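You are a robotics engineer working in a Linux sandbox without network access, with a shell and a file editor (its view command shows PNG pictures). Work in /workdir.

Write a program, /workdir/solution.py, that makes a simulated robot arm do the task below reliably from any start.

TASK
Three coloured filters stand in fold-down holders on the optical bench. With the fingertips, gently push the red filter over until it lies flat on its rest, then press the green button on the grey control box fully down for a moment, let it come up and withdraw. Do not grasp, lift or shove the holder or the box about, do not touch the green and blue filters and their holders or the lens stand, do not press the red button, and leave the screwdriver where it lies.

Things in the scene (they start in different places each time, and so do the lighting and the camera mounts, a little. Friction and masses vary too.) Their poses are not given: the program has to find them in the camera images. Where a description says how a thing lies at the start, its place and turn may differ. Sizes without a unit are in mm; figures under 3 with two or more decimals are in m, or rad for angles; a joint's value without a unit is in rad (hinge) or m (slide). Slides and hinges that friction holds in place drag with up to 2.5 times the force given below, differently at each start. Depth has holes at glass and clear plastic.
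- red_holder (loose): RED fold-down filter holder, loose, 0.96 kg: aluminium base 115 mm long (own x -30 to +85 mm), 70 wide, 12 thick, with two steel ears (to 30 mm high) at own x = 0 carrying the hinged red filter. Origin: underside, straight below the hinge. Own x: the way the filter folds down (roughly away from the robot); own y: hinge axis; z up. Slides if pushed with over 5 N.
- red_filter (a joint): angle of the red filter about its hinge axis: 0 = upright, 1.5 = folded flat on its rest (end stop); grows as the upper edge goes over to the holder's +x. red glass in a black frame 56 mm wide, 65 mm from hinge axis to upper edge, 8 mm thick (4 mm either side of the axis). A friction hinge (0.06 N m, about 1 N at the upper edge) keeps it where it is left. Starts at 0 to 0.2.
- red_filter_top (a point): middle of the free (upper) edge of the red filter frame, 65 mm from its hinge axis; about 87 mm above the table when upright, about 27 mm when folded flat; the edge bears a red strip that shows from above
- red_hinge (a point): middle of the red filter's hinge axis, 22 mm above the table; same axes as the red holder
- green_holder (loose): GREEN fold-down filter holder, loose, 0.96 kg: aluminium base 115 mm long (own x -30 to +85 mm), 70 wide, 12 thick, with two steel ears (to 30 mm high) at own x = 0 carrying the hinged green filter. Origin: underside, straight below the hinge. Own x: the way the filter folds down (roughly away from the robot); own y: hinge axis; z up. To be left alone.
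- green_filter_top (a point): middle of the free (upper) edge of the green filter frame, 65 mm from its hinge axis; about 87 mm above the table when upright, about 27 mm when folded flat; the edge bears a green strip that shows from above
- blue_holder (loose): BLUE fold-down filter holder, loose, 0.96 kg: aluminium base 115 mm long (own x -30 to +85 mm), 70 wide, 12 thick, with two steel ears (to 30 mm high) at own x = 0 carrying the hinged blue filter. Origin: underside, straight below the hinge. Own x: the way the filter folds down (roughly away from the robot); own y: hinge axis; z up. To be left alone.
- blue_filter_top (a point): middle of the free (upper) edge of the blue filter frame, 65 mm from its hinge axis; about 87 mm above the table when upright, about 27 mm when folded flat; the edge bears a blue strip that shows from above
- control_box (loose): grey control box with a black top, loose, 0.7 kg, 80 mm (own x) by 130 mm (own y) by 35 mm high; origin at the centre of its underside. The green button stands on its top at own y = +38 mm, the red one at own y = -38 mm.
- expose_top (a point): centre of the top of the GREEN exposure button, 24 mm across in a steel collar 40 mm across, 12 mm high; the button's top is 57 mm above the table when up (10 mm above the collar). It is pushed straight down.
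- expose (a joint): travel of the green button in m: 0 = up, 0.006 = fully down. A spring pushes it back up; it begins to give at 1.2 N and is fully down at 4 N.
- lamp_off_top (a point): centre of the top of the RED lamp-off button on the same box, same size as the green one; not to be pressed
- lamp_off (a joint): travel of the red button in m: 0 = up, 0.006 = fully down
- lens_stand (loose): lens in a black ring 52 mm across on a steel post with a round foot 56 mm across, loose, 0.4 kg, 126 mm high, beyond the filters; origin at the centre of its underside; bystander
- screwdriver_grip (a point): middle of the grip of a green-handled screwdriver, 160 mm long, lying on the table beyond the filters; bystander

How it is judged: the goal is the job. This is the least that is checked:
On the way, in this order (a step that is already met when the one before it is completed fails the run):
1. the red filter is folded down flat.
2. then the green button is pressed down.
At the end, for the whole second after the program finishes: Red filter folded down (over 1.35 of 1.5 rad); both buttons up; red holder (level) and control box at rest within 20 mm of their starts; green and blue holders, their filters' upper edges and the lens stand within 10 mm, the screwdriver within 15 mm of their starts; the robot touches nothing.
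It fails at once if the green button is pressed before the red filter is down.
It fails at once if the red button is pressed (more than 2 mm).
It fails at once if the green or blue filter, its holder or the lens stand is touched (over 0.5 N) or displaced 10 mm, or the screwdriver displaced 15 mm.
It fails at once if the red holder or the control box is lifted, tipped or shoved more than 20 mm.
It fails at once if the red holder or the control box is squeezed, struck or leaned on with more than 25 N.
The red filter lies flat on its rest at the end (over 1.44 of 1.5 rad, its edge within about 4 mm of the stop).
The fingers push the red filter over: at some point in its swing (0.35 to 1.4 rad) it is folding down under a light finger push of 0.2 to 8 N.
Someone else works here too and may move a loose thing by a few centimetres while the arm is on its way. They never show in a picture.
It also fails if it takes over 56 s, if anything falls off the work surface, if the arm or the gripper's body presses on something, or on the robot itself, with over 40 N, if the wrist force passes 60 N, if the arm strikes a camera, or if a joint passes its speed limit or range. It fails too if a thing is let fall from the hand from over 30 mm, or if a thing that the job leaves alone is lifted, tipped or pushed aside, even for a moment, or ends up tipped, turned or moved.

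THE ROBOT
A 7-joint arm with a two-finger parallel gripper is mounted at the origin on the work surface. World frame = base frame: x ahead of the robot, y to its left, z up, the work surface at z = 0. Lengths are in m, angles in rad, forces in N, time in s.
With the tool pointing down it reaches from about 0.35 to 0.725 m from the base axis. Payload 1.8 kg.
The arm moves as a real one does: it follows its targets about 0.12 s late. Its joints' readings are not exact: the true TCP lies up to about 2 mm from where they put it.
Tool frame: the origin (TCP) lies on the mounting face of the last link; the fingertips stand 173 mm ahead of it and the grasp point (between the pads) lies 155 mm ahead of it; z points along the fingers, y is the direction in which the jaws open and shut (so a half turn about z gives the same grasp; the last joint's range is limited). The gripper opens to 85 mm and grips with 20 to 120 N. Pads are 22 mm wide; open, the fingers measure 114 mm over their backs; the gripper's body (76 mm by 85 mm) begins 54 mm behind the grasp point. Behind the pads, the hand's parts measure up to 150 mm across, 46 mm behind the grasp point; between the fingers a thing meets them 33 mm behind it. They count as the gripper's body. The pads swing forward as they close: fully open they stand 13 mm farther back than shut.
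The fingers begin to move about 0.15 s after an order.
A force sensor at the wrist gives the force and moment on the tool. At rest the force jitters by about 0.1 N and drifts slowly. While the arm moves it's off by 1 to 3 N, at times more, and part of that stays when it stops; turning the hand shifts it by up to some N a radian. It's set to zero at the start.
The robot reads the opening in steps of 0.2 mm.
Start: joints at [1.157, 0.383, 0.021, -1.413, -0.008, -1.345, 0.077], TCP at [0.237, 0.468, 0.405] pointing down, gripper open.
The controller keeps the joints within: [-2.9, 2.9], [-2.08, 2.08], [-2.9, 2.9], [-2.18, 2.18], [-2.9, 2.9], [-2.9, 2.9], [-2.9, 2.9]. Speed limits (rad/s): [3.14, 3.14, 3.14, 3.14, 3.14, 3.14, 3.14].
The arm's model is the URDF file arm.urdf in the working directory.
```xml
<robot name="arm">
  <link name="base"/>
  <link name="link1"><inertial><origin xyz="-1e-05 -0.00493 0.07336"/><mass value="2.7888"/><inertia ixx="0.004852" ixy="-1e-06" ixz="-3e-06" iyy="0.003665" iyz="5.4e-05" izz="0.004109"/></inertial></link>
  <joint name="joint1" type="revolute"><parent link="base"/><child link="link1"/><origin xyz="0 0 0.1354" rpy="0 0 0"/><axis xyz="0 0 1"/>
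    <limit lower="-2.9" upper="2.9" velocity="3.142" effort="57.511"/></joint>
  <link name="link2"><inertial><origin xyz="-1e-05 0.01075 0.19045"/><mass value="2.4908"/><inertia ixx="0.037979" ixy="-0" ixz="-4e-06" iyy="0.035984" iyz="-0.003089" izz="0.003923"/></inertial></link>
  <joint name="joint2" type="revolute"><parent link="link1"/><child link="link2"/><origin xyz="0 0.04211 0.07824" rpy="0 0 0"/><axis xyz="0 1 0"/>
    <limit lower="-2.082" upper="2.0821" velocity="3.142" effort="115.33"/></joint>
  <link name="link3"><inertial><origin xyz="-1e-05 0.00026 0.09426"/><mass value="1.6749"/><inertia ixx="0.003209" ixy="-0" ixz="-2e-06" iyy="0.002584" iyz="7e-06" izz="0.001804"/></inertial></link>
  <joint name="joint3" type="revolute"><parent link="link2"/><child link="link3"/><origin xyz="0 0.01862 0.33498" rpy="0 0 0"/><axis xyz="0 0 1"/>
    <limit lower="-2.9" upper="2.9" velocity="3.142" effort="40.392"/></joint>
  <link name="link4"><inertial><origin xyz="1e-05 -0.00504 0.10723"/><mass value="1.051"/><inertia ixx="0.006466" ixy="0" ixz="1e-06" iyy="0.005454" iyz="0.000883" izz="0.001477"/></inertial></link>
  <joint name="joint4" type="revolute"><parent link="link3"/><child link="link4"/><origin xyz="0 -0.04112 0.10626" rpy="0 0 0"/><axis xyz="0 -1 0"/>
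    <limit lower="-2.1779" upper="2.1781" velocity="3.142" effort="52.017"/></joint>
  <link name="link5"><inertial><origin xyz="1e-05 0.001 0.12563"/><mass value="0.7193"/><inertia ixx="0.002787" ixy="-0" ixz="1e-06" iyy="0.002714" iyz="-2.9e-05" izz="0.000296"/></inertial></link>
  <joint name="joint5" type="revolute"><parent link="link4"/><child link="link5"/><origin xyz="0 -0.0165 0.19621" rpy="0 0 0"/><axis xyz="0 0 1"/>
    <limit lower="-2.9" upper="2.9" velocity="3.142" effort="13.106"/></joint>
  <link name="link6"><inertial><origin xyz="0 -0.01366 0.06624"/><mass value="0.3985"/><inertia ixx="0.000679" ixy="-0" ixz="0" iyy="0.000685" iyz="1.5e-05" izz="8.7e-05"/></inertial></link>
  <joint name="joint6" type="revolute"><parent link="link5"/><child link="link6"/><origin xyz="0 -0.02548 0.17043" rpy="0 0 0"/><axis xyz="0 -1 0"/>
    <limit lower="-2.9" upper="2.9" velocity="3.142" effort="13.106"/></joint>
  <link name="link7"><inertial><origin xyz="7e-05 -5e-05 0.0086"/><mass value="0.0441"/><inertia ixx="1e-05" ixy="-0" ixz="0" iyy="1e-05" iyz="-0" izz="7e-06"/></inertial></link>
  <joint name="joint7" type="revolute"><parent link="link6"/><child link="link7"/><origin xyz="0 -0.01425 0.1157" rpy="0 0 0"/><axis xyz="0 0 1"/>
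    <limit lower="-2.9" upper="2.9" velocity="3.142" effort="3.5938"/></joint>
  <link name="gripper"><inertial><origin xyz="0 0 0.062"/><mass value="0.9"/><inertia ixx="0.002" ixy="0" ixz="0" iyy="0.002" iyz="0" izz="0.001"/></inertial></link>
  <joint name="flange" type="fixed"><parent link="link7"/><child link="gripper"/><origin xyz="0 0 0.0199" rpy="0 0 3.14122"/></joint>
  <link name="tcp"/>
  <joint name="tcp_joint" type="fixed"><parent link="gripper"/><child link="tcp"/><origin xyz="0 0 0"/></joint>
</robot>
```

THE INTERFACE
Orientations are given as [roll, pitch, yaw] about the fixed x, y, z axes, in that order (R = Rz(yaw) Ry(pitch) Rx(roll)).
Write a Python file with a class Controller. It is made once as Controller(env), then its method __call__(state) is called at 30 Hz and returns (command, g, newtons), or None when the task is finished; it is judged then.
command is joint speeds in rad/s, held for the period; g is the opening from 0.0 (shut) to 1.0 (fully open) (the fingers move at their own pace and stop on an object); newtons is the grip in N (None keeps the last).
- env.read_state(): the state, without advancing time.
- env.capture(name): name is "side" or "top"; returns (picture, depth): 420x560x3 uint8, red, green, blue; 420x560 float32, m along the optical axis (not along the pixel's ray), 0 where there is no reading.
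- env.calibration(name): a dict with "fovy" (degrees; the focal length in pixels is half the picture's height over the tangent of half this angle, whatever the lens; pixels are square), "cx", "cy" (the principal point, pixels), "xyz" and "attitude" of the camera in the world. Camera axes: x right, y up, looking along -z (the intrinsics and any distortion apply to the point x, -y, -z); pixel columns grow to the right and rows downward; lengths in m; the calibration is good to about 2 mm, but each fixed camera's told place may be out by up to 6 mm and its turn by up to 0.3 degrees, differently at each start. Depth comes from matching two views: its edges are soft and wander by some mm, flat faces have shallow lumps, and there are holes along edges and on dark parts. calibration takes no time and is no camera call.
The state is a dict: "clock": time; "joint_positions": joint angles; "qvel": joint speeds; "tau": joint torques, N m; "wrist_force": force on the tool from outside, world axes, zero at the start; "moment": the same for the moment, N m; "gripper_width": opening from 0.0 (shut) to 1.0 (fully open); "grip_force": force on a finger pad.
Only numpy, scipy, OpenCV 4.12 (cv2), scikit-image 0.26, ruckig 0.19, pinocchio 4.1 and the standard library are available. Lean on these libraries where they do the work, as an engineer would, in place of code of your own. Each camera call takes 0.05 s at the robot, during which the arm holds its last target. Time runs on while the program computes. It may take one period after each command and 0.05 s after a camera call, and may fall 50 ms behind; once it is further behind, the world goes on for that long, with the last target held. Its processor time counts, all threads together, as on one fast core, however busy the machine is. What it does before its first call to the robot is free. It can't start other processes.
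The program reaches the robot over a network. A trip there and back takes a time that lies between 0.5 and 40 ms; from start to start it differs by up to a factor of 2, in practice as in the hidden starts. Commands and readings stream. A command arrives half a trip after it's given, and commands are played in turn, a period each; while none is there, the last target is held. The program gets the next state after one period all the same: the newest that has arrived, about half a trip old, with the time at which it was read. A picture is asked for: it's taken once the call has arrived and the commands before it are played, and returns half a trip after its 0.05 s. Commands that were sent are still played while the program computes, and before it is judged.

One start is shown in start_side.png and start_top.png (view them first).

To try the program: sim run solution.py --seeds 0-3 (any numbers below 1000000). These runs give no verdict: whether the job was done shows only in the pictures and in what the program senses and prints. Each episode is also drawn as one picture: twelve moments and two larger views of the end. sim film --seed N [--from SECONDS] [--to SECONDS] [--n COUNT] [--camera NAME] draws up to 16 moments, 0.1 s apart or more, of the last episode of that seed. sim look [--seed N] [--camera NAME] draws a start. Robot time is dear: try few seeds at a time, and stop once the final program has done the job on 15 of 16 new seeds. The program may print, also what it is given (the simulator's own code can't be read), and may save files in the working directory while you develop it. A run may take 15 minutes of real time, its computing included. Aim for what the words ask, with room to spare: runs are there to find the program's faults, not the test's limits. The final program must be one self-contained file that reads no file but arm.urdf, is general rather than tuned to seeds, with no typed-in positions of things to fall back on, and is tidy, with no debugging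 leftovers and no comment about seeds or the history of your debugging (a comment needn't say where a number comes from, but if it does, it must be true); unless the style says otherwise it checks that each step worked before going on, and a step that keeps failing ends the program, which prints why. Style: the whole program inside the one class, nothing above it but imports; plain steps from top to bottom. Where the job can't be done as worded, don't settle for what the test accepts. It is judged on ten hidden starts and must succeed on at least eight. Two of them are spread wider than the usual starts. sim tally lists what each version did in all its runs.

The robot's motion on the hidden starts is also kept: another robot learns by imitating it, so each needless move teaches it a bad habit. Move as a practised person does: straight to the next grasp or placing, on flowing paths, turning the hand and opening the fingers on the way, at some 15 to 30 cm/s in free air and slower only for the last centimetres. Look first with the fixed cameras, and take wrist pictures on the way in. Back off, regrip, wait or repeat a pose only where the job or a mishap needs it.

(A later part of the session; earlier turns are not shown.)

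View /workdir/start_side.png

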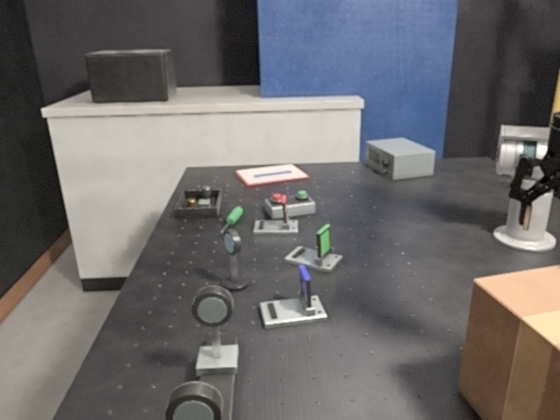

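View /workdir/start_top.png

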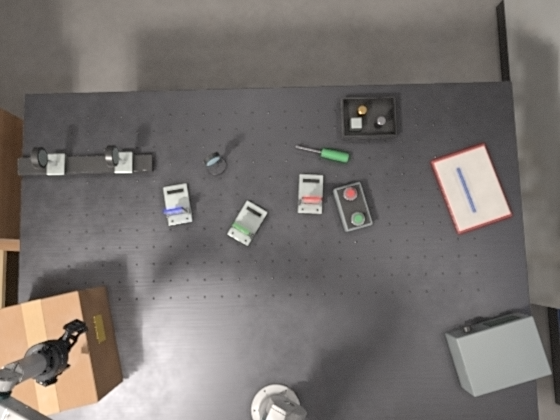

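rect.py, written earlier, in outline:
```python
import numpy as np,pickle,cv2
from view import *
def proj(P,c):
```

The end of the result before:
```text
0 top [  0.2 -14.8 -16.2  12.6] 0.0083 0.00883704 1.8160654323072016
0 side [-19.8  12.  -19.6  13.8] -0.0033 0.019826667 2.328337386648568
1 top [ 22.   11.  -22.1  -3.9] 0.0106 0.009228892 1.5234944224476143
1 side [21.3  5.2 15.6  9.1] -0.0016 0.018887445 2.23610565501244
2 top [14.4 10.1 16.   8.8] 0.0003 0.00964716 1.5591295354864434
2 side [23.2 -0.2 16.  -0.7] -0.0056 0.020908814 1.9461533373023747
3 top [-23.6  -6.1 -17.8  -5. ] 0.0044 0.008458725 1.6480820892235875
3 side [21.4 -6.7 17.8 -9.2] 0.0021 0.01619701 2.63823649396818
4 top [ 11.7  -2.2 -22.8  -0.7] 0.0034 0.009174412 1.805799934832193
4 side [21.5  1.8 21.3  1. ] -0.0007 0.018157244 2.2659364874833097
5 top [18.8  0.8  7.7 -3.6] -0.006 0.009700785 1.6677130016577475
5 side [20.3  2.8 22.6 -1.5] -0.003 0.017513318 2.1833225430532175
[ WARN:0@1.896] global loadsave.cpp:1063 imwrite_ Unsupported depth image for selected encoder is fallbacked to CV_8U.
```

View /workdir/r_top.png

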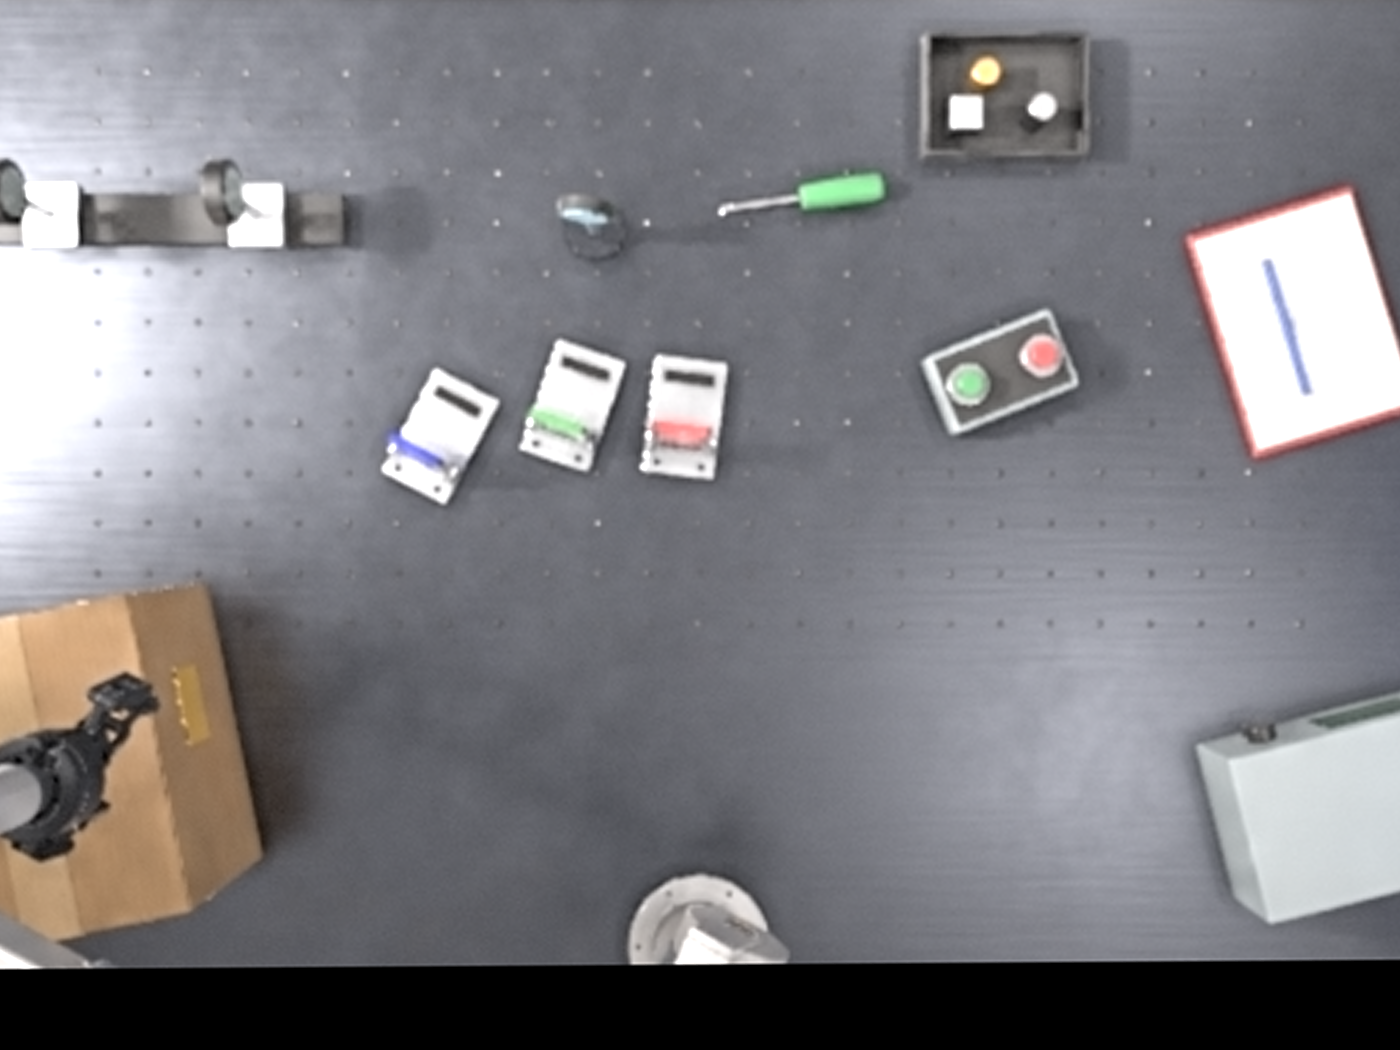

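```bash
cd /workdir; cat > base.py <<'E'
from rect import *
from scipy.optimize import least_squares
from scipy import ndimage as ni
T=[];S=[]
for k in range(6):
    d=pickle.load(open(f"data/{k}.pkl","rb"))
    im=d['top'][0][0]; c=d['top_cal']
    T.append(rect(im,c,0.0,(-.06,.12),(-.12,.12),.0008)); S.append(rect(d['side'][0][0],d['side_cal'],0.0,(-.06,.12),(-.12,.12),.0008))
    g=im.mean(-1).astype('f4')
    a=np.radians(np.arange(-75,76,3.)); r=np.arange(.05,.095,.0005)
    P=np.stack([np.outer(np.cos(a),r),np.outer(np.sin(a),r),np.zeros((len(a),len(r)))+.01],-1)
    pr=cv2.remap(g,proj(P,c).astype('f4'),None,cv2.INTER_CUBIC)
    e=r[np.argmin(ni.gaussian_filter1d(pr,2,order=1),1)]
    p=np.c_[e*np.cos(a),e*np.sin(a)]
    s=least_squares(lambda x:np.linalg.norm(p-x[:2],axis=1)-x[2],[0,0,.07],loss='cauchy',f_scale=.001)
    # holes
    R=rect(np.mean([a[0] for a in d['top']],0).astype('f4'),c).mean(-1)
    h=np.abs(cv2.GaussianBlur(R,(0,0),1.5)-cv2.GaussianBlur(R,(0,0),4)); h=np.minimum(h,5)**2
    best=max(((h[np.ix_(75+np.arange(12)*50+i,100+np.arange(25)*50+j)].sum(),-i,-j) for i in range(-15,16) for j in range(-15,16)))
    print(k,(s.x*1000).round(1),np.median(abs(s.fun))*1000,best[1:])
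    P=cloud(d['top'][0][1],c); m=(P[...,0]>.1)&(P[...,0]<.3)&(P[...,1]>.5)&(P[...,1]<.6)&(d['top'][0][1]>0)
    m2=(P[...,2]>.1)&(P[...,2]<.2)&(P[...,1]>.2)&(P[...,0]<.45)&(P[...,0]>0.1)
    print('  carton',np.percentile(P[m][:,2],[20,50,80]),np.percentile(P[m2],[.5,99.5],axis=0).round(3).tolist())
cv2.imwrite('base.png',np.vstack([np.hstack(T),np.hstack(S)])[...,::-1])
E
python base.py; sim look --seed 7; sim look --seed 7 --camera foo
```

View /workdir/base.png

```text
0 [ 7.6  1.3 70.2] 0.2857039497915492 (2, 2)
  carton [0.19549686 0.19811637 0.20194167] [[0.101, 0.437, 0.102], [0.361, 0.64, 0.2]]
1 [ 4.4  3.9 70.7] 0.26189786927929837 (0, 0)
  carton [0.19881968 0.20135753 0.20545204] [[0.101, 0.434, 0.101], [0.361, 0.632, 0.2]]
2 [-0.4  9.5 68.5] 0.16766023257860918 (-12, 10)
  carton [0.19134889 0.19397284 0.20008616] [[0.101, 0.445, 0.102], [0.35, 0.666, 0.199]]
3 [ 0.4 -4.1 70.3] 0.38210548754351314 (-4, -3)
  carton [0.19046046 0.19328368 0.19733423] [[0.101, 0.432, 0.102], [0.352, 0.676, 0.199]]
4 [ 2.2  3.6 69. ] 0.3193095213202407 (-4, 2)
  carton [0.19156803 0.19401256 0.19752438] [[0.101, 0.439, 0.102], [0.352, 0.646, 0.199]]
5 [-1.5  2.7 69.5] 0.28638542297525216 (-9, -1)
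  carton [0.18253624 0.18529079 0.19196541] [[0.101, 0.44, 0.102], [0.353, 0.673, 0.198]]
picture: /workdir/pics/look_1.png
refused: cameras: side, top
```

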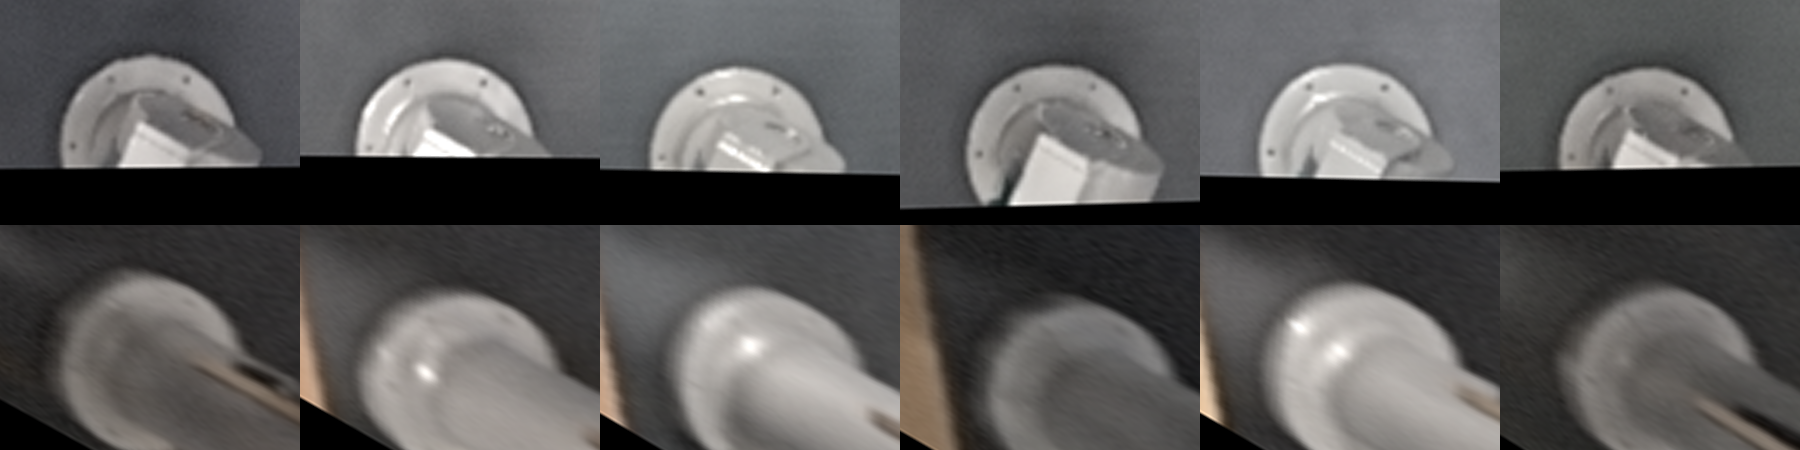

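```bash
cd /workdir; cat > solution.py <<'E'
import cv2
import numpy as np
import pinocchio as pin
from scipy import ndimage
from scipy.interpolate import BPoly
from scipy.optimize import least_squares, minimize
from scipy.spatial.transform import Rotation


class Controller:
    DT = 1 / 30
    TIP = np.array([0.0, 0.0, 0.173])
    BASE_TOP, HINGE_Z, FILTER_TOP = 0.012, 0.022, 0.087
    BUTTON_TOP = 0.057

    def __init__(self, env):
        cv2.setNumThreads(1)
        self.env = env
        self.model = pin.buildModelFromUrdf("arm.urdf")
        self.data = self.model.createData()
        self.frame = self.model.getFrameId("tcp")
        self.cameras = {n: self.make_camera(env.calibration(n)) for n in ("top", "side")}
        self.steps = self.job()

    def __call__(self, state):
        self.state = state
        speeds = next(self.steps, None)
        return None if speeds is None else (speeds, 0.0, 20.0)

    def start(self):
        self.q = np.array(self.state["joint_positions"])
        self.tip, turn = self.forward(self.q)
        self.yaw = np.arctan2(turn[1, 0], turn[0, 0])
        self.velocity = np.zeros(3)

    def forward(self, q):
        pin.framesForwardKinematics(self.model, self.data, q)
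        pose = self.data.oMf[self.frame]
        return pose.act(self.TIP), pose.rotation.copy()

    def step_to(self, tip, yaw):
        turn = pin.rpy.rpyToMatrix(np.pi, 0.0, yaw)
        q = self.q.copy()
        q[[2, 4]] *= 0.97
        for _ in range(3):
            at, now = self.forward(q)
            jac = pin.computeFrameJacobian(self.model, self.data, q, self.frame, pin.LOCAL_WORLD_ALIGNED)
            jac[:3] -= pin.skew(now @ self.TIP) @ jac[3:]
            error = np.r_[tip - at, pin.log3(turn @ now.T)]
            q += jac.T @ np.linalg.solve(jac @ jac.T + 1e-4 * np.eye(6), error)
        speeds = (q - self.q) / self.DT
        speeds /= max(1.0, np.abs(speeds).max() / 2.0)
        self.q = self.q + speeds * self.DT
        self.velocity = (tip - self.tip) / self.DT
        self.tip, self.yaw = np.array(tip), yaw
        return speeds

    def follow(self, points, yaw, speed, end_speed):
        gaps = np.linalg.norm(np.diff(points, axis=0), axis=1)
        along = np.r_[0, np.cumsum(gaps)]
        heading = np.diff(points, axis=0) / gaps[:, None]
        bend = np.linalg.norm(np.diff(heading, axis=0), axis=1) / gaps[1:]
        limit = np.r_[np.linalg.norm(self.velocity), np.minimum(speed, np.sqrt(0.8 / (bend + 1e-6))), end_speed]
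        v = np.sqrt(np.min(limit ** 2 + 2 * 0.6 * np.abs(along[:, None] - along), axis=1))
        times = np.r_[0, np.cumsum(2 * gaps / (v[1:] + v[:-1]))]
        yaw0 = self.yaw
        for t in np.linspace(0, times[-1], max(1, round(times[-1] / self.DT)) + 1)[1:]:
            share = t / times[-1]
            tip = np.array([np.interp(t, times, p) for p in points.T])
            yield self.step_to(tip, yaw0 + (yaw - yaw0) * share ** 2 * (3 - 2 * share))

    def curve(self, *controls):
        return BPoly(np.array([self.tip, *controls])[:, None], [0, 1])(np.linspace(0, 1, 120))

    @staticmethod
    def make_camera(c):
        return {"focal": 210 / np.tan(np.radians(c["fovy"]) / 2), "centre": np.array([c["cx"], c["cy"]]),
                "place": np.array(c["xyz"], float),
                "turn": Rotation.from_euler("xyz", c["attitude"]).as_matrix() * [1, -1, -1]}

    def project(self, name, points):
        c = self.cameras[name]
        p = (points - c["place"]) @ c["turn"]
        return (c["focal"] * p[..., :2] / p[..., 2:] + c["centre"]).astype(np.float32)

    def rays(self, name, pixels):
        c = self.cameras[name]
        p = (pixels - c["centre"]) / c["focal"]
        return p @ c["turn"][:, :2].T + c["turn"][:, 2]

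    def at_height(self, name, pixels, z):
        place, ray = self.cameras[name]["place"], self.rays(name, pixels)
        return place + ray * (z - place[2]) / ray[..., 2:]

    @staticmethod
    def placed(pose, points):
        x, y, yaw = pose
        return np.asarray(points) @ pin.rpy.rpyToMatrix(0.0, 0.0, yaw).T + [x, y, 0]
E
cat > zoom.py <<'E'
from rect import *
from solution import Controller as C
out=[]
for k in range(6):
    d=pickle.load(open(f"data/{k}.pkl","rb")); im,dep=d['top'][0]; c=d['top_cal']; P=cloud(dep,c)
    f=im.astype('f4'); red=(f[...,0]-f[...,1:].max(-1))/(f.max(-1)+20); gr=(f[...,1]-f[...,[0,2]].max(-1))/(f.max(-1)+20)
    for nm,m in(('r',red),('g',gr)):
        n,l,st,ce=cv2.connectedComponentsWithStats((m>.18).astype('u1'))
        for i in range(1,n):
            s=(l==i)&(dep>0)
            if st[i,4]>15 and s.any():
                p=np.median(P[s],0)
                if p[0]>.3 and abs(p[1])<.45:
                    print(k,nm,st[i,4],p.round(3),np.median(f[s],0),m[s].max().round(2))
                    if nm=='r' and p[1]>-.1: out.append(rect(im,c,.012,(p[0]-.06,p[0]+.11),(p[1]-.075,p[1]+.075),.0005)[:340,:300])
cv2.imwrite('z.png',np.hstack(out)[...,::-1])
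E
python zoom.py
```

View /workdir/z.png

```text
0 r 77 [ 0.589 -0.329  0.057] [193. 121. 121.] 0.47
0 r 139 [0.512 0.018 0.075] [196.5 124.  123. ] 0.4
0 g 247 [ 0.751 -0.139  0.026] [119. 176. 129.] 0.29
0 g 33 [ 0.561 -0.258  0.062] [128. 179. 134.] 0.26
0 g 39 [0.523 0.135 0.073] [141. 184. 139.] 0.22
1 r 69 [ 0.544 -0.188  0.061] [224. 143. 143.] 0.44
1 r 98 [0.523 0.26  0.063] [216.  142.  140.5] 0.35
1 g 270 [ 0.693 -0.179  0.029] [121.  181.5 131. ] 0.29
1 g 30 [ 0.576 -0.12   0.07 ] [142. 201. 150.] 0.26
1 g 53 [0.552 0.111 0.084] [135. 175. 131.] 0.24
2 r 77 [ 0.561 -0.131  0.048] [212. 123. 121.] 0.48
2 r 131 [0.489 0.119 0.06 ] [192. 120. 117.] 0.4
2 g 252 [ 0.671 -0.159  0.018] [116.  172.5 124.5] 0.31
2 g 40 [ 0.576 -0.205  0.053] [130. 187. 137.] 0.28
2 g 76 [0.486 0.308 0.067] [131. 179. 128.] 0.25
3 r 78 [ 0.594 -0.321  0.053] [215.5 136.  136.5] 0.46
3 r 116 [0.519 0.035 0.065] [198. 132. 131.] 0.37
3 g 277 [ 0.713 -0.184  0.017] [127.  194.5 139.5] 0.3
3 g 36 [ 0.519 -0.304  0.062] [143.  199.5 150. ] 0.27
3 g 28 [0.506 0.245 0.069] [119.  152.5 116.5] 0.21
4 r 69 [ 0.553 -0.355  0.058] [203.5 120.5 122. ] 0.46
4 r 148 [0.393 0.252 0.056] [189.  120.5 119. ] 0.42
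4 g 309 [ 0.689 -0.118  0.02 ] [107. 166. 119.] 0.29
4 g 38 [ 0.537 -0.066  0.071] [139. 184. 141.] 0.23
4 g 31 [ 0.487 -0.316  0.054] [127. 185. 138.] 0.26
5 r 141 [ 0.649 -0.065  0.052] [209. 137. 136.] 0.39
5 r 75 [ 0.573 -0.326  0.047] [210. 129. 130.] 0.46
5 g 263 [ 0.763 -0.126  0.009] [120. 176. 128.] 0.29
5 g 26 [ 0.498 -0.311  0.049] [132.  183.  138.5] 0.25
```

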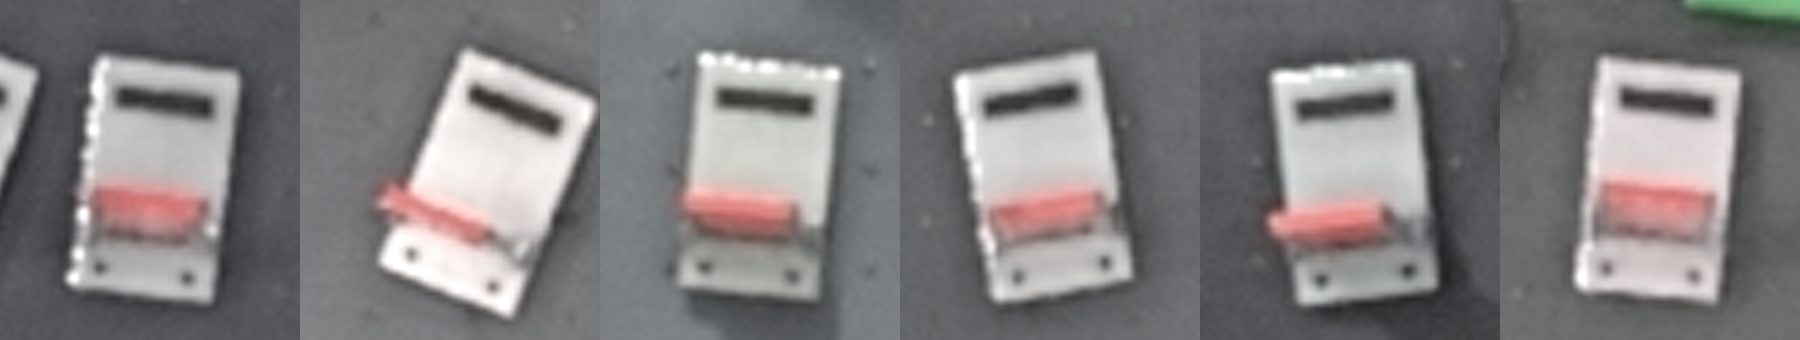

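```bash
cd /workdir; mkdir -p ex; cat > explore.py <<'E'
E
cat solution.py > explore.py; cat >> explore.py <<'E'

    def blobs(self, im, dep, ch):
        f=im.astype('f4'); o=[i for i in range(3) if i!=ch]
        m=(f[...,ch]-f[...,o].max(-1))/(f.max(-1)+20)
        n,l,st,ce=cv2.connectedComponentsWithStats((m>.15).astype('u1'))
        out=[]
        for i in range(1,n):
            s=(l==i)&(dep>0)
            if st[i,4]>20 and s.any():
                p=self.cameras['top']['place']+self.rays('top',ce[i])*np.median(dep[s])
                if p[0]>.3 and abs(p[1])<.45 and .035<p[2]<.1: out.append((max(st[i,2:4]),self.at_height('top',ce[i],.065)))
        return sorted(out,key=lambda a:a[0])
    def job(self):
        import pickle,os
        self.start(); log=[]; pics=[]
        def snap(): pics.append((self.state['clock'],self.tip.copy(),self.env.capture('top'),self.env.capture('side')))
        snap(); im,dep=pics[0][2]
        r=self.blobs(im,dep,0); h=r[-1][1]; g=min((b[1] for b in self.blobs(im,dep,1)),key=lambda p:abs(np.linalg.norm(p-r[0][1])-.076))
        print(h,g,self.yaw,self.tip)
        yaw=np.pi*np.round(self.yaw/np.pi)
        def plan():
            e=np.array([h[0]-.09,h[1],.125])
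            yield from self.follow(self.curve(self.tip+(e-self.tip)*[.5,.5,0],e+[-.03,0,.05],e),yaw,.25,.05)
            yield from self.follow(self.curve([h[0]-.06,h[1],.11],[h[0]-.0,h[1],.11]),yaw,.05,0)
            e=np.array([g[0],g[1],.09])
            yield from self.follow(self.curve(self.tip+[0,0,.07],e+[0,0,.1],e),yaw,.2,0)
            for i in range(10): yield np.zeros(7)
        for i,c in enumerate(plan()):
            log.append((self.q.copy(),self.tip.copy(),self.state))
            yield c
            if i%8==7: snap()
        pickle.dump((pics,log,{n:self.env.calibration(n) for n in('top','side')}),open(f"ex/{len(os.listdir('ex'))}.pkl",'wb'))
E
sim run explore.py --seeds 0-5
cat > exv.py <<'E'
import pickle,sys,cv2,numpy as np
for k in map(int,sys.argv[1:]):
    pics,log,cal=pickle.load(open(f"ex/{k}.pkl","rb"))
    print(k)
    for a,b in zip(pics,pics[1:]):
        df=cv2.blur(np.abs(a[2][0].astype('f4')-b[2][0]).max(-1),(3,3))
        near=cv2.dilate(((a[2][1]<1.22)&(a[2][1]>0)|(b[2][1]<1.22)&(b[2][1]>0)).astype('u1'),np.ones((15,15)))
        v,u=np.nonzero((df>60)&(near==0))
        if len(u)>15: print('  change',round(a[0],2),round(b[0],2),a[1].round(3),b[1].round(3),len(u),u.mean().round(),v.mean().round())
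E
python exv.py 0 1 2 3 4 5
```

```text
seed 0: stopped at 9.28 s: the program stopped with an error, or used up its computing time (9.28 s)
  peaks (forces smoothed over 0.04 s; joint_speed as a share of its limit): {'wrist_N': 5.61, 'joint_speed': 0.28}
  printed:
    Traceback (most recent call last):
      File "/workdir/explore.py", line 27, in __call__
        speeds = next(self.steps, None)
      File "/workdir/explore.py", line 130, in job
        pickle.dump((pics,log,{n:self.env.calibration(n) for n in('top','side')}),open(f"ex/{len(os.listdir('ex'))}.pkl",'wb'))
        ~~~~~~~~~~~^^^^^^^^^^^^^^^^^^^^^^^^^^^^^^^^^^^^^^^^^^^^^^^^^^^^^^^^^^^^^^^^^^^^^^^^^^^^^^^^^^^^^^^^^^^^^^^^^^^^^^^^^^^^
    OSError: [Errno 27] File too large
    [0.5229899  0.25702652 0.065     ] [ 0.57645305 -0.12001743  0.065     ] 1.10779454515532 [0.23356683 0.46919493 0.22989562]
seed 1: stopped at 9.67 s: the program stopped with an error, or used up its computing time (9.67 s)
  peaks (forces smoothed over 0.04 s; joint_speed as a share of its limit): {'wrist_N': 5.48, 'joint_speed': 0.29}
  printed:
    Traceback (most recent call last):
      File "/workdir/explore.py", line 27, in __call__
        speeds = next(self.steps, None)
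      File "/workdir/explore.py", line 130, in job
        pickle.dump((pics,log,{n:self.env.calibration(n) for n in('top','side')}),open(f"ex/{len(os.listdir('ex'))}.pkl",'wb'))
        ~~~~~~~~~~~^^^^^^^^^^^^^^^^^^^^^^^^^^^^^^^^^^^^^^^^^^^^^^^^^^^^^^^^^^^^^^^^^^^^^^^^^^^^^^^^^^^^^^^^^^^^^^^^^^^^^^^^^^^^
    OSError: [Errno 27] File too large
    [0.48963294 0.11855701 0.065     ] [ 0.57430552 -0.20275301  0.065     ] 1.1078177618071936 [0.23356948 0.46919929 0.22988403]
seed 2: stopped at 9.59 s: the program stopped with an error, or used up its computing time (9.59 s)
  peaks (forces smoothed over 0.04 s; joint_speed as a share of its limit): {'wrist_N': 5.47, 'joint_speed': 0.28}
  printed:
    Traceback (most recent call last):
      File "/workdir/explore.py", line 27, in __call__
        speeds = next(self.steps, None)
      File "/workdir/explore.py", line 130, in job
        pickle.dump((pics,log,{n:self.env.calibration(n) for n in('top','side')}),open(f"ex/{len(os.listdir('ex'))}.pkl",'wb'))
        ~~~~~~~~~~~^^^^^^^^^^^^^^^^^^^^^^^^^^^^^^^^^^^^^^^^^^^^^^^^^^^^^^^^^^^^^^^^^^^^^^^^^^^^^^^^^^^^^^^^^^^^^^^^^^^^^^^^^^^^
    OSError: [Errno 27] File too large
    [0.51402956 0.01782509 0.065     ] [ 0.56013275 -0.25763275  0.065     ] 1.1078395448421214 [0.23356435 0.46921267 0.22988868]
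seed 3: stopped at 10.07 s: the program stopped with an error, or used up its computing time (10.07 s)
  peaks (forces smoothed over 0.04 s; joint_speed as a share of its limit): {'wrist_N': 5.49, 'joint_speed': 0.29}
  printed:
    Traceback (most recent call last):
      File "/workdir/explore.py", line 27, in __call__
        speeds = next(self.steps, None)
      File "/workdir/explore.py", line 130, in job
        pickle.dump((pics,log,{n:self.env.calibration(n) for n in('top','side')}),open(f"ex/{len(os.listdir('ex'))}.pkl",'wb'))
        ~~~~~~~~~~~^^^^^^^^^^^^^^^^^^^^^^^^^^^^^^^^^^^^^^^^^^^^^^^^^^^^^^^^^^^^^^^^^^^^^^^^^^^^^^^^^^^^^^^^^^^^^^^^^^^^^^^^^^^^
    OSError: [Errno 27] File too large
    [0.52061842 0.03415109 0.065     ] [ 0.51871031 -0.30267927  0.065     ] 1.107799805270911 [0.23356437 0.46920318 0.22988866]
seed 4: stopped at 10.63 s: the program stopped with an error, or used up its computing time (10.63 s)
  peaks (forces smoothed over 0.04 s; joint_speed as a share of its limit): {'wrist_N': 5.81, 'joint_speed': 0.37}
  printed:
    Traceback (most recent call last):
      File "/workdir/explore.py", line 27, in __call__
        speeds = next(self.steps, None)
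      File "/workdir/explore.py", line 130, in job
        pickle.dump((pics,log,{n:self.env.calibration(n) for n in('top','side')}),open(f"ex/{len(os.listdir('ex'))}.pkl",'wb'))
        ~~~~~~~~~~~^^^^^^^^^^^^^^^^^^^^^^^^^^^^^^^^^^^^^^^^^^^^^^^^^^^^^^^^^^^^^^^^^^^^^^^^^^^^^^^^^^^^^^^^^^^^^^^^^^^^^^^^^^^^
    OSError: [Errno 27] File too large
    [ 0.6470265  -0.06597283  0.065     ] [ 0.49789648 -0.30793753  0.065     ] 1.1078423694532995 [0.23356741 0.46920765 0.22989164]
seed 5: stopped at 10.31 s: the program stopped with an error, or used up its computing time (10.31 s)
  peaks (forces smoothed over 0.04 s; joint_speed as a share of its limit): {'wrist_N': 4.59, 'joint_speed': 0.26}
  printed:
    Traceback (most recent call last):
      File "/workdir/explore.py", line 27, in __call__
        speeds = next(self.steps, None)
      File "/workdir/explore.py", line 130, in job
        pickle.dump((pics,log,{n:self.env.calibration(n) for n in('top','side')}),open(f"ex/{len(os.listdir('ex'))}.pkl",'wb'))
        ~~~~~~~~~~~^^^^^^^^^^^^^^^^^^^^^^^^^^^^^^^^^^^^^^^^^^^^^^^^^^^^^^^^^^^^^^^^^^^^^^^^^^^^^^^^^^^^^^^^^^^^^^^^^^^^^^^^^^^^
    OSError: [Errno 27] File too large
    [0.39247735 0.25185207 0.065     ] [ 0.48776381 -0.31468234  0.065     ] 1.1078462301880299 [0.23355933 0.46919011 0.22988771]
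seed 0 drawn, picture: /workdir/pics/film_12_0.png
seed 1 drawn, picture: /workdir/pics/film_12_1.png
seed 2 drawn, picture: /workdir/pics/film_12_2.png
seed 3 drawn, picture: /workdir/pics/film_12_3.png
seed 4 drawn, picture: /workdir/pics/film_12_4.png
seed 5 drawn, picture: /workdir/pics/film_12_5.png
6 run
Traceback (most recent call last):
  File "/workdir/exv.py", line 3, in <module>
    pics,log,cal=pickle.load(open(f"ex/{k}.pkl","rb"))
                 ~~~~~~~~~~~^^^^^^^^^^^^^^^^^^^^^^^^^^
_pickle.UnpicklingError: pickle data was truncated
```

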